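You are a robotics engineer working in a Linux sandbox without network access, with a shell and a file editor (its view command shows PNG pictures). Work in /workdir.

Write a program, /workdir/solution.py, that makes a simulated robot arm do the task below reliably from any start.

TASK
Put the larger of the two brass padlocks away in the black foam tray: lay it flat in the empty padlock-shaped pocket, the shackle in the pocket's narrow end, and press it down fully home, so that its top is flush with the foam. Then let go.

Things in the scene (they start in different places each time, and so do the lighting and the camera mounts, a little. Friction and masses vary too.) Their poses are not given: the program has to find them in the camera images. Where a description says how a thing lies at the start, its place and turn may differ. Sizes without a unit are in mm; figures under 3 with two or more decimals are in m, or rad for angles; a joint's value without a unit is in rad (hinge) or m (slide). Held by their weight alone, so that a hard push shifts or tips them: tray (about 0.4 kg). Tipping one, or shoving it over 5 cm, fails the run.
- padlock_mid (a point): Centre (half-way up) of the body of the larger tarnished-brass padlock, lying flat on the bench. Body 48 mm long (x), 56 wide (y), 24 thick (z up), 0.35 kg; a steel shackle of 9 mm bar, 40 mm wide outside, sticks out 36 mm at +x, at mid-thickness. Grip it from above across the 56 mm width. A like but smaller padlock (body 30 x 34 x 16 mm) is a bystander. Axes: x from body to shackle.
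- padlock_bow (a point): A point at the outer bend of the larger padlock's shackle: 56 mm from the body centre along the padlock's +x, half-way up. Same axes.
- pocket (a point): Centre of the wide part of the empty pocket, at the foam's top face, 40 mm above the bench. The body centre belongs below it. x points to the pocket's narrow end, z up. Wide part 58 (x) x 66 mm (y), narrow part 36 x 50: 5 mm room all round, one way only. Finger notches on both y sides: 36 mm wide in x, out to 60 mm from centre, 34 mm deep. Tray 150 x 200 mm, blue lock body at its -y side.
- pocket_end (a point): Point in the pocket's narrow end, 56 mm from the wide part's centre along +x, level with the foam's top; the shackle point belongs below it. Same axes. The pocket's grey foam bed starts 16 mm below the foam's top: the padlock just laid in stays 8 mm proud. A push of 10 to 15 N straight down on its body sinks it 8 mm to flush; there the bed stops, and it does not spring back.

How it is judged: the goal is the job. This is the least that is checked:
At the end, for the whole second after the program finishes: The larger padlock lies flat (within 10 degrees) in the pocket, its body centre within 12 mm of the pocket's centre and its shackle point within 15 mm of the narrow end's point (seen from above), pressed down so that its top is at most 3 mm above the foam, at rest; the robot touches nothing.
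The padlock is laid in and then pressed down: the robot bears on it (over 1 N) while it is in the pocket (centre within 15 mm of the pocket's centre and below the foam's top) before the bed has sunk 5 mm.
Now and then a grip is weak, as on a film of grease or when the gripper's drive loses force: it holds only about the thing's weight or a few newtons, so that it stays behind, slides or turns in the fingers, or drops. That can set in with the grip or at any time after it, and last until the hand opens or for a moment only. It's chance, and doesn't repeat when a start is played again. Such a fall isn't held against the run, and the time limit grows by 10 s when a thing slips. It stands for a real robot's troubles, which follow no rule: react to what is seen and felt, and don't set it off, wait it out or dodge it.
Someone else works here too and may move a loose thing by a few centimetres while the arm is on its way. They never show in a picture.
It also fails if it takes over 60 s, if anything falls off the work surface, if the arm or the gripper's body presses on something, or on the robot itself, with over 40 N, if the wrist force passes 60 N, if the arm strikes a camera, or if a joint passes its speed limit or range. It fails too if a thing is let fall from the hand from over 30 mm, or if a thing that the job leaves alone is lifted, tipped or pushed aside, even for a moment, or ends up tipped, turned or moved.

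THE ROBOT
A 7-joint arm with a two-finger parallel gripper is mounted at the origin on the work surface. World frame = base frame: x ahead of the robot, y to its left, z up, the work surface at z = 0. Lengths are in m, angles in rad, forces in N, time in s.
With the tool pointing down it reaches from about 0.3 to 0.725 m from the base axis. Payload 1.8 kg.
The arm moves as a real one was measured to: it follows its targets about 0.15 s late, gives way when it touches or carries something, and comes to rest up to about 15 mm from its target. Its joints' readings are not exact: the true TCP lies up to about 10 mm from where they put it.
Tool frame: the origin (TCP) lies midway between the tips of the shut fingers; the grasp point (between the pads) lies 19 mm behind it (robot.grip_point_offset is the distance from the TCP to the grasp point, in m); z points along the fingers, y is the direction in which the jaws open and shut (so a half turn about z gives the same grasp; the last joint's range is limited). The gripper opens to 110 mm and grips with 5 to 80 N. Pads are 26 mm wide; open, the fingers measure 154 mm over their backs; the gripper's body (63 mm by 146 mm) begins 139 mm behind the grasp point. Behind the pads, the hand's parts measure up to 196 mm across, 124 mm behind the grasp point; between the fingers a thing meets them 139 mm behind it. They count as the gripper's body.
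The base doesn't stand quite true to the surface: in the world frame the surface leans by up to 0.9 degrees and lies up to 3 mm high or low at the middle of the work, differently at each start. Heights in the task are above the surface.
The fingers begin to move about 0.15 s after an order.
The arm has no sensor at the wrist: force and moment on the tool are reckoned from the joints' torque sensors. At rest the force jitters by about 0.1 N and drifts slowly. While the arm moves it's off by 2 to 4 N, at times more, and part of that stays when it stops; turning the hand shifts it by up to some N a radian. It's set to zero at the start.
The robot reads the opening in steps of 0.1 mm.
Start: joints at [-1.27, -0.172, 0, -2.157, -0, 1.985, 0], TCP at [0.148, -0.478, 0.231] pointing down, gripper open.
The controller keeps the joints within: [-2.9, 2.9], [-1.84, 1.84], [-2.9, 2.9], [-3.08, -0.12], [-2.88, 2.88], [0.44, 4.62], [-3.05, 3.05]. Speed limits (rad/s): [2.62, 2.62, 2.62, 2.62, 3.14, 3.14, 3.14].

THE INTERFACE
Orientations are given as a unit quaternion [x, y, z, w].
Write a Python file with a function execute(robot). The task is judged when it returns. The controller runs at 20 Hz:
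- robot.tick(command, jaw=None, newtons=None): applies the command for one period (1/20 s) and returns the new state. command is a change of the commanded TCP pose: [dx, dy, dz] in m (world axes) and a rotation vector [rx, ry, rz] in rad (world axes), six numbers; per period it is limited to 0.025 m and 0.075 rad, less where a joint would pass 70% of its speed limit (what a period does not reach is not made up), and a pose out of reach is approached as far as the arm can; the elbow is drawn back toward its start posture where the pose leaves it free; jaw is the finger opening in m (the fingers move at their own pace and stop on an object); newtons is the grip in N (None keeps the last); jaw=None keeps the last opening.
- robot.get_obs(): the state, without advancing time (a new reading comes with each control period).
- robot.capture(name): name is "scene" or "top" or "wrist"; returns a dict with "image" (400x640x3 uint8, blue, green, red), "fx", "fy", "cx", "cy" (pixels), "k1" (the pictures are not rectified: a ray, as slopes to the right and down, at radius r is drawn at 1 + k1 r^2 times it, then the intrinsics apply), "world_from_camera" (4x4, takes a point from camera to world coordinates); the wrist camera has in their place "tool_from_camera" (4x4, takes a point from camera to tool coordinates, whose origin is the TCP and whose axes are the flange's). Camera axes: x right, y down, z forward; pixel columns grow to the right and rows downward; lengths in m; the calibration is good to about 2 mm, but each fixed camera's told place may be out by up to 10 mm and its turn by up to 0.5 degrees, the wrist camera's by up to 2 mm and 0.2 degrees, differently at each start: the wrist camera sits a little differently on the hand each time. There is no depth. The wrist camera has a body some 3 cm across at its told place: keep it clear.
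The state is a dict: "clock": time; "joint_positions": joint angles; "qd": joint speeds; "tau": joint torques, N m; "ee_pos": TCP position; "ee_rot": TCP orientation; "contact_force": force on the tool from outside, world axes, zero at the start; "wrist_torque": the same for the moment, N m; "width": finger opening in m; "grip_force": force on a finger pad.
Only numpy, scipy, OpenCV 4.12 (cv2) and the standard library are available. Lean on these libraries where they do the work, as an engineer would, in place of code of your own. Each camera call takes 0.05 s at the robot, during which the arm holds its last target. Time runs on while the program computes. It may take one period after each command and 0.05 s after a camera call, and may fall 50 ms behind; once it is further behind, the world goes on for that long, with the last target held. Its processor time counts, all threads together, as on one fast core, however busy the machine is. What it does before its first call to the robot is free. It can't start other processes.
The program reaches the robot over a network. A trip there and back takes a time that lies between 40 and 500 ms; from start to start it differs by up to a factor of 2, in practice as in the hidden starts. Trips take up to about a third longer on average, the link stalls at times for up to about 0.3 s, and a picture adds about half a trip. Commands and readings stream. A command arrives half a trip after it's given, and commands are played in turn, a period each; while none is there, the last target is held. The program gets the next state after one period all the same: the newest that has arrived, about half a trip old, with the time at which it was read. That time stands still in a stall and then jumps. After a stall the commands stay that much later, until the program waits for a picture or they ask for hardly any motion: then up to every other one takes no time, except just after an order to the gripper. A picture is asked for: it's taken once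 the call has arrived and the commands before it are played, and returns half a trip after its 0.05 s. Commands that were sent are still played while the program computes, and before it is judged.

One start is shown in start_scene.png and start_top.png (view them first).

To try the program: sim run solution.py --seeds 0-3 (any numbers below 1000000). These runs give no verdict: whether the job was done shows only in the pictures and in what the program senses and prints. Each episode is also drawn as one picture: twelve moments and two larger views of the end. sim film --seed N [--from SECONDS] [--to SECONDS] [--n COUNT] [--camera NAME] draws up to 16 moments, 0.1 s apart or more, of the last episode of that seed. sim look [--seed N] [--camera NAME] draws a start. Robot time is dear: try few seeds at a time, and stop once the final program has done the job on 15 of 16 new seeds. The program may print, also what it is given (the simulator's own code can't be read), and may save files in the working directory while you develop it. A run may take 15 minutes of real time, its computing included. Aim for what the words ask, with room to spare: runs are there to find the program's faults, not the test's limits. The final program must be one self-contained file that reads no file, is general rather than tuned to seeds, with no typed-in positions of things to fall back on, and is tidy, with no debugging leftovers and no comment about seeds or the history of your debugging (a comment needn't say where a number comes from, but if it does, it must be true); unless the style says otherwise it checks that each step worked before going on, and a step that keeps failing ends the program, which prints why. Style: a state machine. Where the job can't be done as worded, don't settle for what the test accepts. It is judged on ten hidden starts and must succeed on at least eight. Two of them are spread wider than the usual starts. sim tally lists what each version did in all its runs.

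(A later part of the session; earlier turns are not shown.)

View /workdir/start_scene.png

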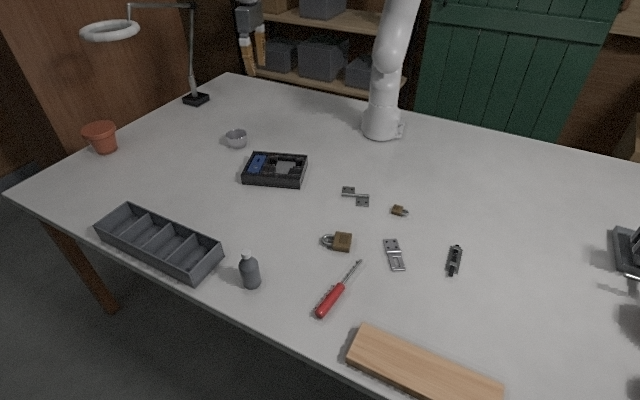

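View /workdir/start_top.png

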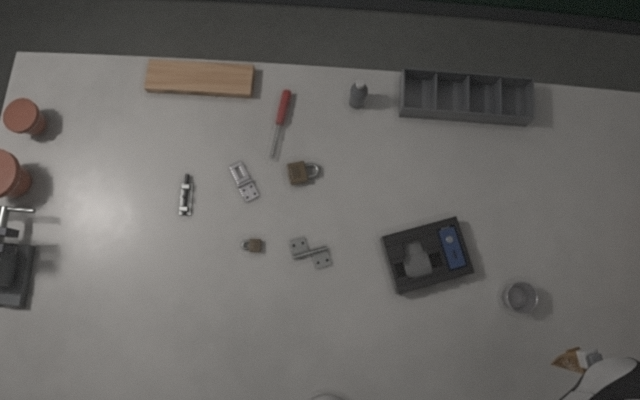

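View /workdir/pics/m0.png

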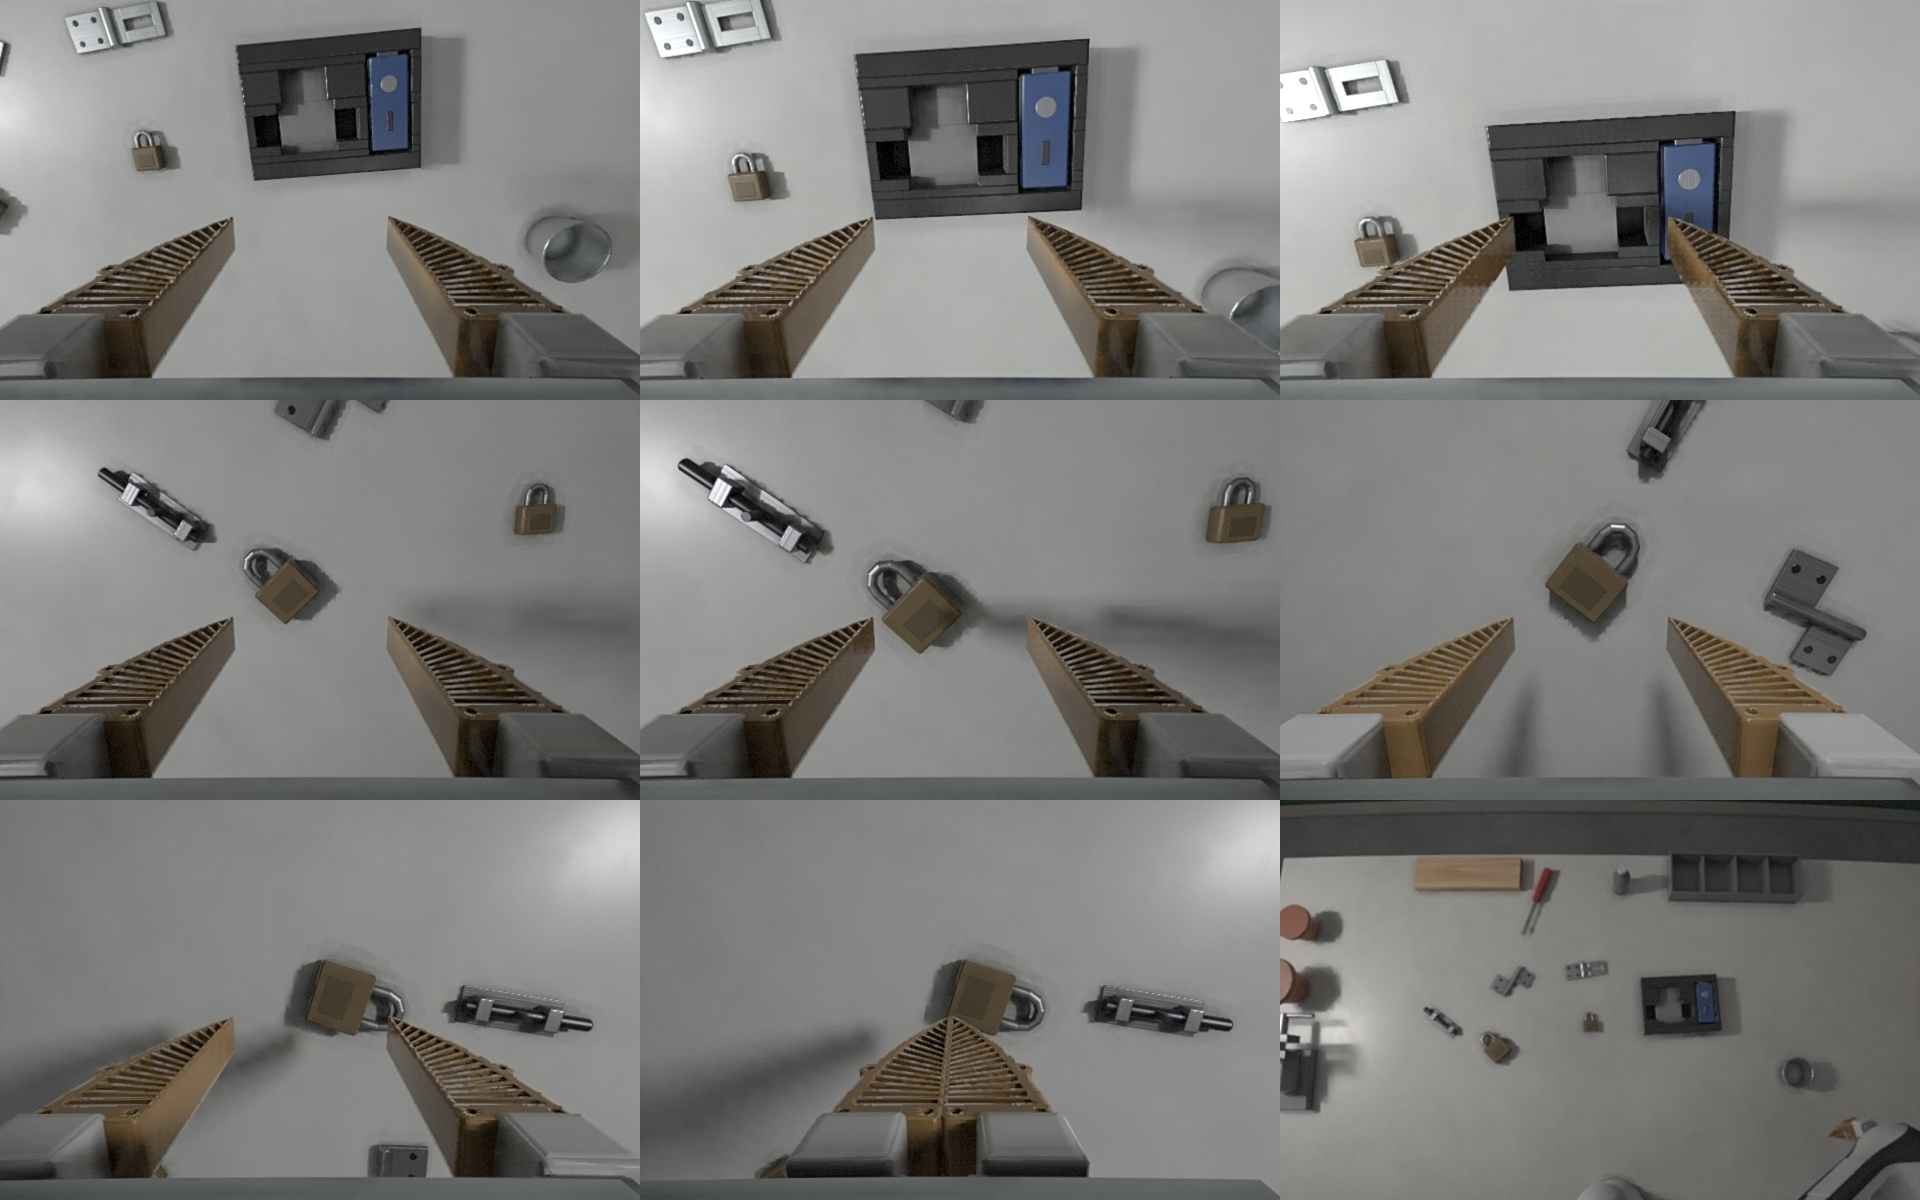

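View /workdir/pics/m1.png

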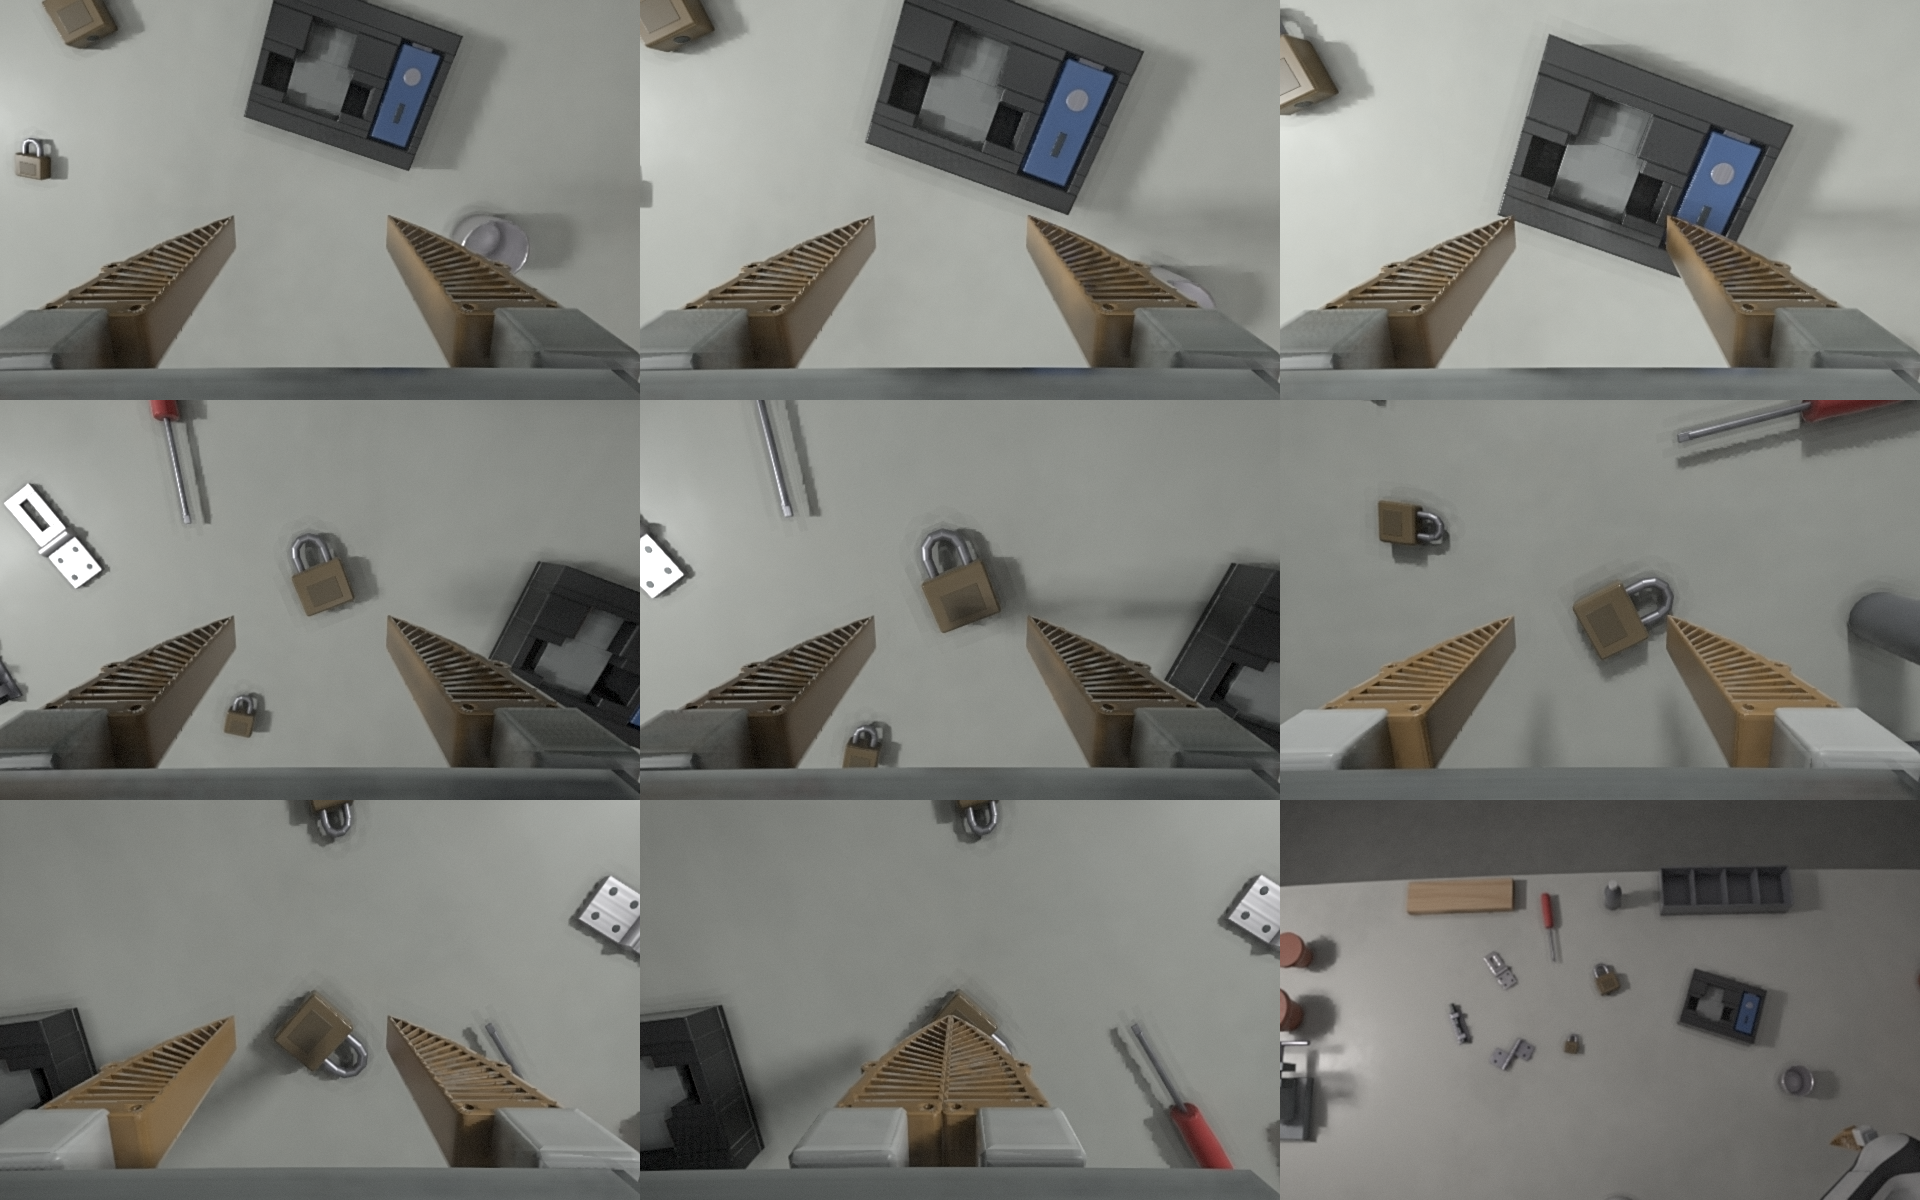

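```bash
cd /workdir; cat > dev/z.py <<'E'
import cv2,numpy as np,pickle,glob
from scipy.spatial.transform import Rotation as Rot
D=[pickle.load(open(f,'rb')) for f in sorted(glob.glob('data/p1*'))]
def z(im,x,y,w,h,s): return cv2.resize(np.clip(255*(im[y:y+h,x:x+w]/255.)**0.7,0,255).astype(np.uint8),None,fx=s,fy=s,interpolation=cv2.INTER_CUBIC)
a=np.hstack([z(D[0]['caps'][1]['image'],190,20,300,220,3),z(D[1]['caps'][2]['image'],210,30,300,220,3)])
b=np.hstack([z(D[0]['caps'][4]['image'],220,150,120,120,5),z(D[1]['caps'][4]['image'],260,120,120,120,5),z(D[1]['caps'][6]['image'],260,180,120,120,5)])
cv2.imwrite('pics/m.png',np.vstack([a,b]))
E
python3 dev/z.py
python3 - <<'E'
import pickle,glob,numpy as np
np.set_printoptions(precision=4,suppress=True,linewidth=200)
d=pickle.load(open(sorted(glob.glob('/workdir/data/p1*'))[0],'rb'))
for i,(p,q,o) in enumerate(d['log'][:130]):
    if i%2==0: print(i,o['clock'],p,o['ee_pos']-p,o['contact_force'].round(1),np.abs(o['qd']).max().round(3))
print([round(o['width'],4) for p,q,o in d['log'][-30:]])
E
```

View /workdir/pics/m.png

```text
0 0.2417 [ 0.1486 -0.4771  0.2297] [-0.0005 -0.0005  0.0001] [-0.5  0.  -0. ] 0.002
2 0.3417 [ 0.1521 -0.4731  0.2294] [-0.004  -0.0045  0.0004] [-0.3  0.   0.1] 0.003
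4 0.4417 [ 0.1588 -0.4656  0.2287] [-0.0107 -0.012   0.0011] [-0.2  0.1  0.1] 0.001
6 0.5417 [ 0.1683 -0.4549  0.2277] [-0.02   -0.0226  0.0021] [-0.5 -0.1  0.3] 0.011
8 0.6417 [ 0.1803 -0.4414  0.2264] [-0.0294 -0.0346  0.0027] [-2.1 -1.2 -0.8] 0.068
10 0.7417 [ 0.1945 -0.4255  0.2249] [-0.0359 -0.045   0.0019] [-1.2 -1.4 -1.2] 0.135
12 0.8417 [ 0.2104 -0.4076  0.2233] [-0.0405 -0.0528  0.0012] [-1.5 -2.4 -2.1] 0.202
14 0.9417 [ 0.2278 -0.388   0.2214] [-0.0447 -0.0585  0.0016] [-1.4 -2.  -0.9] 0.266
16 1.0417 [ 0.2464 -0.3672  0.2195] [-0.0485 -0.0623  0.0028] [-1.3 -2.4 -1.4] 0.305
18 1.1417 [ 0.2657 -0.3455  0.2175] [-0.0515 -0.0644  0.004 ] [-1.5 -1.  -2.1] 0.317
20 1.2417 [ 0.2854 -0.3233  0.2154] [-0.0538 -0.065   0.0048] [-1.6 -0.9 -0.1] 0.362
22 1.3417 [ 0.3052 -0.301   0.2133] [-0.0553 -0.0644  0.0051] [-1.6 -3.1 -1.5] 0.4
24 1.4417 [ 0.3248 -0.2791  0.2113] [-0.0561 -0.0629  0.0054] [-1.6 -1.9 -1.3] 0.432
26 1.5417 [ 0.3437 -0.2578  0.2093] [-0.0562 -0.0606  0.0055] [-1.6 -2.3 -2.9] 0.451
28 1.6333 [ 0.3617 -0.2375  0.2074] [-0.0565 -0.06    0.0057] [-1.7 -0.9 -1.2] 0.461
30 1.7333 [ 0.3785 -0.2187  0.2057] [-0.0541 -0.0566  0.0055] [-0.4 -2.3 -0.7] 0.458
32 1.8417 [ 0.3935 -0.2018  0.2041] [-0.0495 -0.0505  0.0052] [-0.1 -2.4 -1.8] 0.439
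34 1.9417 [ 0.4067 -0.187   0.2027] [-0.0463 -0.045   0.0058] [-0.8 -2.1 -1.1] 0.413
36 2.0417 [ 0.4175 -0.1749  0.2016] [-0.0422 -0.0386  0.0059] [-1.9 -1.8 -1.3] 0.386
38 2.1417 [ 0.4256 -0.1657  0.2007] [-0.0373 -0.0312  0.0042] [-2.3 -1.4 -0.9] 0.348
40 2.2333 [ 0.4307 -0.1599  0.2002] [-0.0318 -0.0239  0.0024] [-3.3 -0.  -1. ] 0.305
42 2.3417 [ 0.4325 -0.1579  0.2   ] [-0.0223 -0.0132  0.0011] [-1.5 -0.7 -1.9] 0.252
44 2.4417 [ 0.4325 -0.1579  0.2   ] [-0.0139 -0.0046  0.0004] [-1.9 -1.3 -2.8] 0.187
46 2.5417 [ 0.4325 -0.1579  0.2   ] [-0.0084  0.001  -0.0003] [-1.5 -1.2 -0.6] 0.1
48 2.6417 [ 0.4325 -0.1579  0.2   ] [-0.0059  0.0032 -0.001 ] [-2.5 -0.6 -1.5] 0.048
50 2.7333 [ 0.4325 -0.1579  0.2   ] [-0.0055  0.0032 -0.0013] [-3.  -1.6 -2.4] 0.088
52 2.8417 [ 0.4325 -0.1579  0.2   ] [-0.0056  0.0027 -0.001 ] [-1.6 -2.  -0.9] 0.1
54 2.9333 [ 0.4325 -0.1579  0.2   ] [-0.0054  0.0029 -0.0007] [-1.8 -1.8 -1.7] 0.094
56 3.0417 [ 0.4325 -0.1579  0.2   ] [-0.005   0.0037 -0.0004] [-1.1 -1.3 -1.9] 0.091
58 3.1417 [ 0.4325 -0.1579  0.2   ] [-0.0048  0.0043 -0.0002] [-1.3 -2.  -1.9] 0.086
60 3.2417 [ 0.4325 -0.1579  0.2   ] [-0.0048  0.0044 -0.0002] [-1.4 -2.2 -1.7] 0.082
62 3.3417 [ 0.4325 -0.1579  0.2   ] [-0.0048  0.0044 -0.0002] [-2.1 -2.1 -2.1] 0.08
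64 3.7 [ 0.4351 -0.1579  0.1899] [-0.0074  0.0046  0.0098] [-2.8 -2.2 -2.4] 0.02
66 3.8 [ 0.4409 -0.1579  0.1666] [-0.0132  0.0046  0.033 ] [-2.6 -1.7 -2.3] 0.007
68 3.9 [ 0.4473 -0.1579  0.1407] [-0.0196  0.0047  0.0582] [-2.9 -1.4 -1.1] 0.059
70 4.0 [ 0.4518 -0.1579  0.1227] [-0.0212  0.0045  0.0694] [-0.6 -0.9  2. ] 0.374
72 4.1 [ 0.4525 -0.1579  0.12  ] [-0.0172  0.0044  0.0524] [-1.1 -0.9  2.3] 0.674
74 4.1917 [ 0.4525 -0.1579  0.12  ] [-0.0127  0.005   0.0265] [-2.3 -0.9  0.1] 0.687
76 4.3 [ 0.4525 -0.1579  0.12  ] [-0.0079  0.0058  0.0003] [-0.5 -0.6 -2.3] 0.454
78 4.4 [ 0.4525 -0.1579  0.12  ] [-0.0052  0.0057 -0.0101] [-2.5 -1.2 -2.4] 0.105
80 4.5 [ 0.4525 -0.1579  0.12  ] [-0.003   0.0044 -0.0085] [-2.6 -1.1 -1.3] 0.066
82 4.6 [ 0.4525 -0.1579  0.12  ] [-0.0003  0.0032 -0.0045] [-1.1 -0.5 -0.9] 0.062
84 4.7 [ 0.4525 -0.1579  0.12  ] [ 0.0007  0.003  -0.0024] [-3.1 -0.  -2.4] 0.059
86 4.8 [ 0.4525 -0.1579  0.12  ] [ 0.0008  0.0031 -0.0022] [-3.   0.6 -2.8] 0.055
88 4.9 [ 0.4525 -0.1579  0.12  ] [ 0.0008  0.003  -0.0021] [-3.3  0.7 -2.2] 0.054
90 5.0 [ 0.4525 -0.1579  0.12  ] [ 0.0008  0.0029 -0.0021] [-3.6  0.6 -3.1] 0.05
92 5.3667 [ 0.4559 -0.1579  0.1183] [-0.0025  0.003  -0.0003] [-2.5  0.8 -3.2] 0.02
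94 5.4583 [ 0.4762 -0.1579  0.1082] [-0.0228  0.0029  0.0099] [-2.3  0.5 -3.1] 0.006
96 5.5667 [ 0.5006 -0.1579  0.0959] [-0.0473  0.0029  0.0221] [-2.3  0.4 -3.1] 0.009
98 5.6667 [ 0.5125 -0.1579  0.09  ] [-0.0581  0.0037  0.0277] [-4.4 -0.4 -1.6] 0.112
100 5.7667 [ 0.5125 -0.1579  0.09  ] [-0.0461  0.0048  0.0249] [-4.6 -1.3 -0.1] 0.475
102 5.8667 [ 0.5125 -0.1579  0.09  ] [-0.0248  0.0064  0.0169] [-1.2  0.4 -0.9] 0.726
104 5.9667 [ 0.5125 -0.1579  0.09  ] [-0.0088  0.0076  0.0046] [-0.9  0.6 -0.3] 0.569
106 6.0667 [ 0.5125 -0.1579  0.09  ] [-0.0031  0.0065 -0.0047] [-0.1 -0.7 -1.4] 0.234
108 6.1667 [ 0.5125 -0.1579  0.09  ] [-0.0018  0.004  -0.0066] [-1.6 -0.1 -0.1] 0.036
110 6.2667 [ 0.5125 -0.1579  0.09  ] [-0.0006  0.0028 -0.0049] [-1.5 -0.1 -1.1] 0.036
112 6.3667 [ 0.5125 -0.1579  0.09  ] [ 0.0002  0.003  -0.0038] [-2.   0.1 -2. ] 0.05
114 6.4583 [ 0.5125 -0.1579  0.09  ] [ 0.0004  0.0035 -0.0036] [-1.7 -0.1 -1.1] 0.045
116 6.5667 [ 0.5125 -0.1579  0.09  ] [ 0.0004  0.0035 -0.0036] [-2.1  0.3 -0.7] 0.039
118 6.6583 [ 0.5125 -0.1579  0.09  ] [ 0.0003  0.0031 -0.0036] [-1.7  0.5 -0.2] 0.04
120 7.0333 [ 0.5129 -0.1579  0.09  ] [-0.0002  0.0029 -0.0037] [-2.4 -0.  -0.5] 0.008
122 7.1333 [ 0.5137 -0.1579  0.09  ] [-0.001   0.0029 -0.0037] [-2.3 -0.3 -0.6] 0.002
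124 7.2333 [ 0.5144 -0.1579  0.09  ] [-0.0017  0.0029 -0.0037] [-1.8 -0.3 -0.6] 0.016
126 7.3167 [ 0.5145 -0.1579  0.09  ] [-0.0018  0.0029 -0.0037] [-2.2 -0.3 -0.8] 0.028
128 7.4333 [ 0.5145 -0.1579  0.09  ] [-0.0016  0.003  -0.0036] [-2.6 -0.6 -1.3] 0.036
[0.1105, 0.1105, 0.1105, 0.1105, 0.1105, 0.1089, 0.0963, 0.0814, 0.0583, 0.0376, 0.0202, 0.0071, 0.0021, 0.0007, 0.0005, 0.0005, 0.0005, 0.0005, 0.0005, 0.0005, 0.0005, 0.0005, 0.0005, 0.0005, 0.0005, 0.0005, 0.0005, 0.0005, 0.0005, 0.0005]
```

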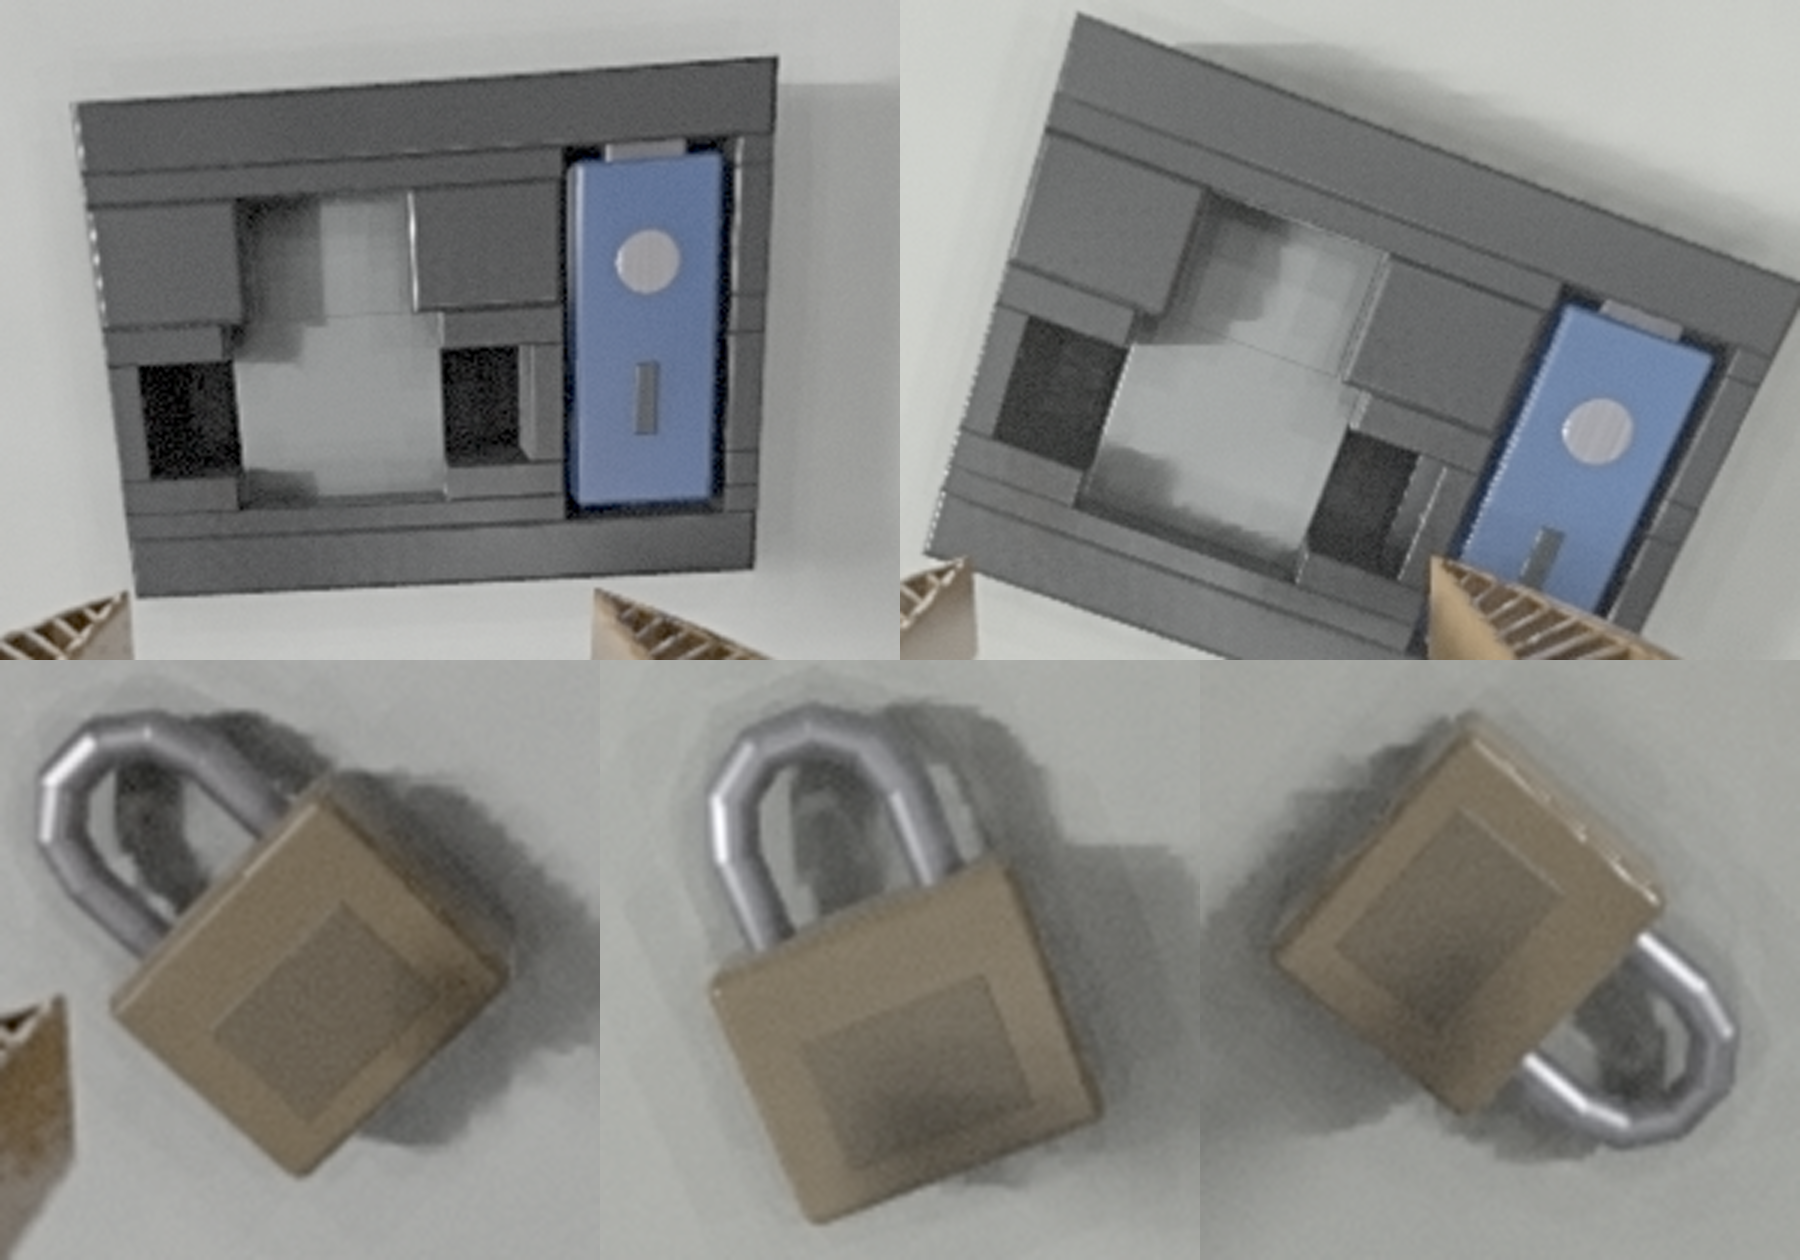

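```bash
cd /workdir; cat > dev/vision.py <<'E'
import itertools
from dataclasses import dataclass

import cv2
import numpy as np
from scipy.ndimage import map_coordinates
from scipy.optimize import least_squares
from scipy.spatial.transform import Rotation

cv2.setNumThreads(1)

# ---------------------------------------------------------------- geometry (m)
LOCK_SIZE = np.array([0.048, 0.056, 0.024])
SHACKLE_REACH = 0.060            # body centre to the shackle's far end
SHACKLE_WIDTH = 0.040
SHACKLE_BAR = 0.009
TRAY_SIZE = np.array([0.150, 0.200, 0.040])
POCKET_IN_TRAY = np.array([-0.015, 0.030, 0.020])    # from the tray's centre
BLUE_IN_TRAY = np.array([0.0, -0.065])
BLUE_SIZE = np.array([0.100, 0.040])
PAD_WIDTH = 0.026
UP = np.array([0.0, 0.0, 1.0])


def wrap(angle):
    return (angle + np.pi) % (2 * np.pi) - np.pi


def box_corners(size):
    return np.array(list(itertools.product((-0.5, 0.5), repeat=3))) * size


@dataclass
class Pose:
    pos: np.ndarray
    rot: Rotation

    @staticmethod
    def flat(pos, yaw):
        return Pose(np.array(pos, float), Rotation.from_euler("z", yaw))

    def apply(self, points):
        return self.rot.apply(points) + self.pos

    def inv(self):
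        return Pose(-self.rot.inv().apply(self.pos), self.rot.inv())

    def __mul__(self, other):
        return Pose(self.apply(other.pos), self.rot * other.rot)

    @property
    def yaw(self):
        x, y, _ = self.rot.apply([1.0, 0.0, 0.0])
        return np.arctan2(y, x)

    @property
    def tilt(self):
        return np.arccos(min(1.0, abs(self.rot.apply(UP)[2])))


# ---------------------------------------------------------------------- vision
class View:
    """A picture with its camera's pose, colour cues and a mask of usable pixels."""

    def __init__(self, shot, tool=None, opening=None):
        self.matrix = np.array([[shot["fx"], 0, shot["cx"]], [0, shot["fy"], shot["cy"]], [0, 0, 1]])
        self.k1 = shot["k1"]
        mount = np.array(shot["world_from_camera" if tool is None else "tool_from_camera"])
        self.camera = Pose(mount[:3, 3], Rotation.from_matrix(mount[:3, :3]))
        self.tool = tool
        self.usable = np.ones(shot["image"].shape[:2], np.uint8)
        if tool is not None:
            self.camera = tool * self.camera
            self._hide_hand(opening)
        image = cv2.GaussianBlur(shot["image"].astype(np.float32), (0, 0), 0.8)
        sample = image[::6, ::6][self.usable[::6, ::6] > 0]
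        level = sample.sum(axis=1)
        bench = np.median(sample[level >= np.median(level)], axis=0)
        blue, green, red = cv2.split(image / bench.astype(np.float32))
        self.grey = (blue + green + red) / 3
        self.brass = np.minimum(red - blue, 1.7 * (green - blue)) / (self.grey + 0.1)
        self.blue = (blue - red) / (self.grey + 0.1)

    def project(self, points):
        local = self.camera.inv().apply(points)
        slope = local[:, :2] / np.maximum(local[:, 2:], 1e-3)
        slope = np.clip(slope, -1.5, 1.5)
        slope *= 1 + self.k1 * (slope ** 2).sum(axis=1, keepdims=True)
        return slope * np.diag(self.matrix)[:2] + self.matrix[:2, 2]

    def hide(self, points, margin=3):
        hull = cv2.convexHull(np.round(self.project(points)).astype(np.int32))
        cv2.fillConvexPoly(self.usable, hull, 0)
        cv2.polylines(self.usable, [hull], True, 0, 2 * margin)

    def _hide_hand(self, opening):
        for side in (-1, 1):
            finger = [(x, side * (opening / 2 + y), z)
                      for z, half, thick in ((0, 0.013, 0.002), (-0.125, 0.014, 0.036))
                      for x in (-half, half) for y in (0, thick)]
            carriage = box_corners([0.036, 0.060, 0.040]) + [0, side * (opening / 2 + 0.036), -0.140]
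            self.hide(self.tool.apply(finger))
            self.hide(self.tool.apply(carriage))
        self.hide(self.tool.apply(box_corners([0.064, 0.300, 0.010]) + [0, 0, -0.158]))

    def sample(self, cue, pixels):
        return map_coordinates(cue, [pixels[..., 1], pixels[..., 0]], order=1, mode="nearest")

    def sees(self, pixels):
        return map_coordinates(self.usable, [pixels[..., 1], pixels[..., 0]], order=0) > 0


def search_plane(view, layers, centre, reach, height, yaws, cell):
    """Slide and turn a pattern over a level plane; return (xy, yaw, score) of the best match.

    Each layer is (evidence, pattern): a picture with values in -1..1, and a function
    giving the weight of every point (x, y) of the thing's own frame.
    """


def in_rect(x, y, size, centre=(0.0, 0.0)):
    return (np.abs(x - centre[0]) < size[0] / 2) & (np.abs(y - centre[1]) < size[1] / 2)


def outline_samples(view, pose, size, spacing):
    """Points on the box's silhouette edges, in its own frame, with their outward picture normals."""
    corners = box_corners(size)
    pixels = view.project(pose.apply(corners))
    ring = cv2.convexHull(pixels.astype(np.float32), returnPoints=False).ravel()
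    points, normals = [], []
    for a, b in zip(ring, np.roll(ring, -1)):
        along = pixels[b] - pixels[a]
        length = np.linalg.norm(along)
        if length < 10:
            continue
        normal = np.array([along[1], -along[0]]) / length
        normal *= np.sign(normal @ (pixels[a] - pixels.mean(axis=0)))
        share = np.linspace(4 / length, 1 - 4 / length, max(2, int(length / spacing)))
        points.append(corners[a] + share[:, None] * (corners[b] - corners[a]))
        normals.append(np.tile(normal, (len(share), 1)))
    return np.vstack(points), np.vstack(normals)


def find_edges(view, cue, pixels, normals, span, least):
    """Along each normal, the pixel where the cue falls most steeply; and which are visible / found."""
    offsets = np.arange(-span, span + 0.25, 0.5)
    lines = pixels[:, None] + offsets[:, None] * normals[:, None]
    fall = view.sample(cue, lines - normals[:, None]) - view.sample(cue, lines + normals[:, None])
    fall[~view.sees(lines)] = 0
    best = np.clip(fall.argmax(axis=1), 1, len(offsets) - 2)
    before, peak, after = (fall[np.arange(len(best)), best + k] for k in (-1, 0, 1))
    shift = np.clip(0.25 * (after - before) / np.maximum(2 * peak - before - after, 1e-6), -0.5, 0.5)
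    visible = view.sees(pixels - 2 * normals) & view.sees(pixels + 2 * normals)
    return pixels + (offsets[best] + shift)[:, None] * normals, visible, visible & (peak > least)


def fit_box(sightings, size, guess, slack, least, spacing, spans):
    """Fit a box's silhouette to the edges of a cue in one or more (view, cue) sightings.

    slack is how far each of x, y, z and the three turns (in the box's frame) may stray from the guess.
    Returns the pose and the share of the visible outline that lies on an edge.
    """
    def pose_of(step):
        return guess * Pose(step[:3], Rotation.from_rotvec(step[3:]))

    def misses(step):
        pose = pose_of(step)
        return np.concatenate([((view.project(pose.apply(points)) - edges) * normals).sum(axis=1)
                               for view, points, normals, edges in matches])

    def cost(step):
        miss = misses(step)
        return np.r_[np.sign(miss) * scale * np.sqrt(np.log1p((miss / scale) ** 2)), step / slack]

    step = np.zeros(6)
    for span in spans:
        matches, visible_count, scale = [], 0, max(0.6, span / 5)
        for view, cue in sightings:
            pose = pose_of(step)
            points, normals = outline_samples(view, pose, size, spacing)
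            edges, visible, found = find_edges(view, cue, view.project(pose.apply(points)), normals, span, least)
            if found.any():
                matches.append((view, points[found], normals[found], edges[found]))
            visible_count += visible.sum()
        if sum(len(match[1]) for match in matches) < 12:
            return guess, 0.0
        step = least_squares(cost, step, x_scale=[1e-3] * 3 + [2e-2] * 3, max_nfev=8, ftol=1e-3).x
    return pose_of(step), (np.abs(misses(step)) < 1.2).sum() / visible_count
E
python3 - <<'E'
import re
s=open('/workdir/dev/vision.py').read()
s=s.replace('''def search_plane(view, layers, centre, reach, height, yaws, cell):''','''def search_plane(view, layers, radius, centre, reach, height, yaws, cell):''')
s=s.replace('''    giving the weight of every point (x, y) of the thing's own frame.
    """
''','''    giving the weight of every point (x, y), out to radius, of the thing's own frame.
    """
    rim = int(radius / cell)
    counts = np.ceil(np.broadcast_to(reach, 2) / cell).astype(int) + rim
    xs, ys = (centre[k] + cell * np.arange(-counts[k], counts[k] + 1) for k in (0, 1))
    grid = np.stack(np.meshgrid(xs, ys, [height], indexing="ij"), axis=-1).reshape(-1, 3)
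    pixels = view.project(grid).reshape(len(xs), len(ys), 2).astype(np.float32)
    maps = [cv2.remap((evidence * view.usable).astype(np.float32), pixels, None, cv2.INTER_LINEAR)
            for evidence, _ in layers]
    dx, dy = cell * np.mgrid[-rim:rim + 1, -rim:rim + 1]
    best = (None, 0.0, -np.inf)
    for yaw in yaws:
        x, y = dx * np.cos(yaw) + dy * np.sin(yaw), dy * np.cos(yaw) - dx * np.sin(yaw)
        score = sum(cv2.matchTemplate(plane, pattern(x, y).astype(np.float32), cv2.TM_CCORR)
                    for plane, (_, pattern) in zip(maps, layers))
        _, peak, _, (col, row) = cv2.minMaxLoc(score)
        if peak > best[2]:
            best = (np.array([xs[row + rim], ys[col + rim]]), yaw, peak)
    return best
''')
s+='''

def filled_rect(size, ring):
    """Pattern of a rectangle against its surroundings; a perfect match scores 1."""
    def pattern(x, y):
        inside = in_rect(x, y, size)
        around = in_rect(x, y, size[:2] + 2 * ring) & ~inside
        return 0.5 * inside / inside.sum() - 0.5 * around / around.sum()
    return pattern


def spot_tray(view, centre, reach, yaws):
    """Rough pose of the tray, a dark slab with the blue lock body at one side, or None."""
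    def blue_patch(x, y):
        patch = in_rect(x, y, BLUE_SIZE, BLUE_IN_TRAY)
        return 0.5 * patch / patch.sum()

    blue = np.clip((view.blue - 0.1) / 0.15, 0, 1)
    dark = np.maximum(np.clip((0.55 - view.grey) / 0.15, -1, 1), 2 * blue - 1)
    layers = [(dark, filled_rect(TRAY_SIZE, 0.016)), (blue, blue_patch)]
    xy, yaw, score = search_plane(view, layers, 0.15, centre, reach, TRAY_SIZE[2], yaws, 0.005)
    print('  spot_tray', score)
    return Pose.flat([*xy, TRAY_SIZE[2] / 2], yaw) if score > 0.45 else None


def measure_tray(view, guess):
    """Pose of the tray's centre from its outline in a wrist picture, or None."""
    slack = np.array([0.02, 0.02, 0.01, 0.01, 0.01, 0.2])
    pose, support = fit_box([(view, -np.log(view.grey + 0.1))], TRAY_SIZE, guess, slack, 0.12, 6, (14, 7, 3))
    print('  tray', support)
    return pose if support > 0.6 else None


def spot_lock(view, centre, reach, height, cell):
    """Rough pose of the larger padlock's body (its yaw up to quarter turns), or None."""
    brass = np.clip((view.brass - 0.12) / 0.06, -1, 1)
    layers = [(brass, filled_rect(LOCK_SIZE, 0.012))]
    xy, yaw, score = search_plane(view, layers, 0.056, centre, reach, height + 0.008,
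                                  np.radians(np.arange(0, 180, 10)), cell)
    print('  spot_lock', score)
    return Pose.flat([*xy, height], yaw) if score > 0.6 else None


def shackle_evidence(view, pose):
    """How well the picture's edges follow both sides of a shackle on a padlock at this pose."""
    bend = (SHACKLE_WIDTH - SHACKLE_BAR) / 2
    angles = np.linspace(-np.pi / 2, np.pi / 2, 13)
    outward = np.c_[np.cos(angles), np.sin(angles), 0 * angles]
    line = bend * outward + [SHACKLE_REACH - SHACKLE_WIDTH / 2, 0, 0]
    legs = np.array([[x, side * bend, 0] for side in (-1, 1) for x in (0.031, 0.034, 0.037)])
    line, outward = np.vstack([line, legs]), np.vstack([outward, legs * [0, 1 / bend, 0]])
    across = np.linspace(-0.8, 0.8, 13) * SHACKLE_BAR
    pixels = view.project(pose.apply((line[:, None] + across[:, None] * outward[:, None]).reshape(-1, 3)))
    pixels = pixels.reshape(len(line), len(across), 2)
    seen = view.sees(pixels).all(axis=1)
    if seen.sum() < 6:
        return None
    change = np.abs(np.diff(view.sample(np.log(view.grey + 0.1), pixels[seen]), axis=1))
    half = change.shape[1] // 2
    return np.percentile(np.minimum(change[:, :half].sum(axis=1), change[:, half:].sum(axis=1)), 30)


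def fit_lock(views, guess, slack, spans=(8, 4, 3)):
    return fit_box([(view, view.brass) for view in views], LOCK_SIZE, guess, np.array(slack), 0.04, 3, spans)
'''
open('/workdir/dev/vision.py','w').write(s)
E
cat > dev/t1.py <<'E'
import sys,pickle,glob,time; sys.path.insert(0,'dev')
from vision import *
np.set_printoptions(precision=4,suppress=True,linewidth=200)
def wv(c): o=c['obs']; return View(c,Pose(o['ee_pos'],Rotation.from_quat(o['ee_rot'])),o['width'])
ort=[];ov=[]
for f in sorted(glob.glob('data/p1*')):
    d=pickle.load(open(f,'rb')); t0=time.process_time(); top=View(d['top'])
    tr=spot_tray(top,(0.5,0),(0.3,0.6),np.radians(np.arange(0,360,6))); lk=spot_lock(top,(0.5,0),(0.3,0.6),0.012,0.004)
    print(tr.pos,tr.yaw,lk.pos,lk.yaw,time.process_time()-t0)
    for c in d['caps']:
        t0=time.process_time();v=wv(c); im=c['image'].copy()
        if 'tray' in c['tag']:
            g=spot_tray(v,tr.pos,0.08,tr.yaw+np.radians(np.arange(-21,22,3))); p=measure_tray(v,g); print(c['tag'],g.pos,p.pos,np.degrees(p.rot.as_euler('xyz')),time.process_time()-t0)
            X,Y=np.meshgrid(np.arange(90,-90,-1/3)*1e-3,np.arange(110,-110,-1/3)*1e-3,indexing='ij')
            px=v.project(p.apply(np.c_[X.ravel(),Y.ravel(),X.ravel()*0+0.02])).reshape(*X.shape,2).astype('f')
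            o=cv2.remap(im,px,None,cv2.INTER_CUBIC); o=(255*(o/255.)**0.6).astype(np.uint8)
            for k in range(-100,101,10):
                cv2.line(o,(330-3*k,0),(330-3*k,12 if k%50 else 30),(0,0,255)); cv2.line(o,(0,270-3*k),(12 if k%50 else 30,270-3*k),(0,0,255))
            ort.append(o)
        else:
            g=spot_lock(v,lk.pos,0.08,0.012,0.002)
            if g is not None:
              p,s=fit_lock([v],g,[.01,.01,.01,.01,.01,.3]); print(c['tag'],g.pos,p.pos,np.degrees(p.rot.as_euler('xyz')),s,[shackle_evidence(v,p*Pose.flat([0,0,0],k*np.pi/2)) for k in range(4)],time.process_time()-t0)
        im[v.usable==0,2]+=50; ov.append(im)
cv2.imwrite('pics/m.png',np.vstack([np.hstack(ort[:3]),np.hstack(ort[3:])]))
cv2.imwrite('pics/m0.png',np.vstack([np.hstack([ov[2],ov[7]]),np.hstack([ov[13],ov[15]])]))
E
python3 dev/t1.py
```

View /workdir/pics/m.png

View /workdir/pics/m0.png

```text
  spot_tray 1.141232967376709
  spot_lock 0.8250271677970886
[ 0.51  -0.175  0.02 ] 0.1047197551196598 [0.388 0.3   0.012] 0.8726646259971649 0.154148956
  spot_tray 1.2594939470291138
  tray 0.9705882352941176
tray_far [ 0.52  -0.175  0.02 ] [ 0.5197 -0.1728  0.019 ] [-0.2612 -0.2152  4.0722] 0.11104036000000006
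  spot_tray 1.2324044704437256
  tray 0.9682539682539683
tray_mid [ 0.52 -0.17  0.02] [ 0.5199 -0.1717  0.0189] [-0.3221 -0.4439  4.0976] 0.205483125
  spot_tray 0.9829289317131042
  tray 1.0
tray_near [ 0.52  -0.175  0.02 ] [ 0.5197 -0.1721  0.018 ] [-0.3302 -0.5254  4.0457] 0.22368838899999988
  spot_lock 0.9065344333648682
lock_far [0.388 0.33  0.012] [0.3865 0.3306 0.0052] [ 0.0507 -0.1387 45.4768] 0.6842105263157895 [np.float32(0.5129012), np.float32(0.0129936), np.float32(0.011149622), np.float32(0.012424966)] 0.161430309
  spot_lock 0.8723418712615967
lock_near [0.388 0.33  0.012] [ 0.3832  0.332  -0.0003] [ 0.0421 -0.1481 46.2457] 0.7 [np.float32(0.6051747), np.float32(0.015613474), np.float32(0.013737043), np.float32(0.02031489)] 0.09961309100000015
  spot_lock 0.9187187552452087
lock_near90 [0.386 0.33  0.012] [0.3849 0.329  0.0037] [-0.0825  0.3312 45.9863] 0.9210526315789473 [np.float32(0.5959306), np.float32(0.012061706), np.float32(0.013562451), np.float32(0.015651384)] 0.037752559999999935
  spot_lock 0.924038827419281
lock_near160 [0.386 0.33  0.012] [ 0.3899  0.3289 -0.0039] [-0.1862  0.1859 46.108 ] 0.9444444444444444 [np.float32(0.73117167), np.float32(0.011050796), np.float32(0.021461273), np.float32(0.012933756)] 0.04211417399999995
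  spot_lock 0.7695294618606567
shut [0.386 0.33  0.012] [ 0.3899  0.3289 -0.0035] [-0.1382  0.1631 46.1513] 0.8870967741935484 [np.float32(0.7334445), np.float32(0.014499908), np.float32(0.020681314), None] 0.045172791999999795
  spot_tray 1.179059624671936
  spot_lock 0.8401377201080322
[ 0.53  -0.285  0.02 ] -0.3141592653589796 [0.608 0.016 0.012] 0.34906585039886584 0.22071719300000003
  spot_tray 1.1290994882583618
  tray 1.0
tray_far [ 0.545 -0.295  0.02 ] [ 0.5451 -0.2964  0.0252] [ -0.2102  -0.2762 -18.7832] 0.13332450899999992
  spot_tray 1.1323741674423218
  tray 0.9911504424778761
tray_mid [ 0.545 -0.295  0.02 ] [ 0.5451 -0.2955  0.0249] [ -0.3935  -0.3174 -18.7144] 0.20468687600000024
  spot_tray 0.9714570045471191
  tray 0.9596774193548387
tray_near [ 0.545 -0.295  0.02 ] [ 0.5451 -0.2959  0.0246] [ -0.3667  -0.2555 -18.6348] 0.2610521720000003
  spot_lock 0.9188955426216125
lock_far [0.624 0.008 0.012] [0.6213 0.0069 0.005 ] [ 0.0213  0.2072 22.5229] 1.0 [np.float32(0.5372448), np.float32(0.009852518), np.float32(0.007967362), np.float32(0.030045636)] 0.20809527000000028
  spot_lock 0.9200540781021118
lock_near [0.622 0.008 0.012] [0.6211 0.0084 0.0055] [ 0.0937  0.2685 22.2909] 0.7763157894736842 [np.float32(0.62067205), np.float32(0.0112599125), np.float32(0.011011977), np.float32(0.042374454)] 0.09411547799999997
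  spot_lock 0.9087297916412354
lock_near90 [0.622 0.008 0.012] [0.6222 0.0048 0.0041] [-0.0833 -0.1822 22.4322] 0.8285714285714286 [np.float32(0.51280373), np.float32(0.012151109), np.float32(0.009693636), np.float32(0.047434047)] 0.046898402999999256
  spot_lock 0.9054899215698242
lock_near160 [0.622 0.008 0.012] [ 0.6296  0.0036 -0.0065] [-0.0176 -0.0872 23.4793] 0.8088235294117647 [np.float32(0.49400416), np.float32(0.015744442), np.float32(0.012828687), np.float32(0.039055023)] 0.047300479999999645
  spot_lock 0.42809727787971497
```

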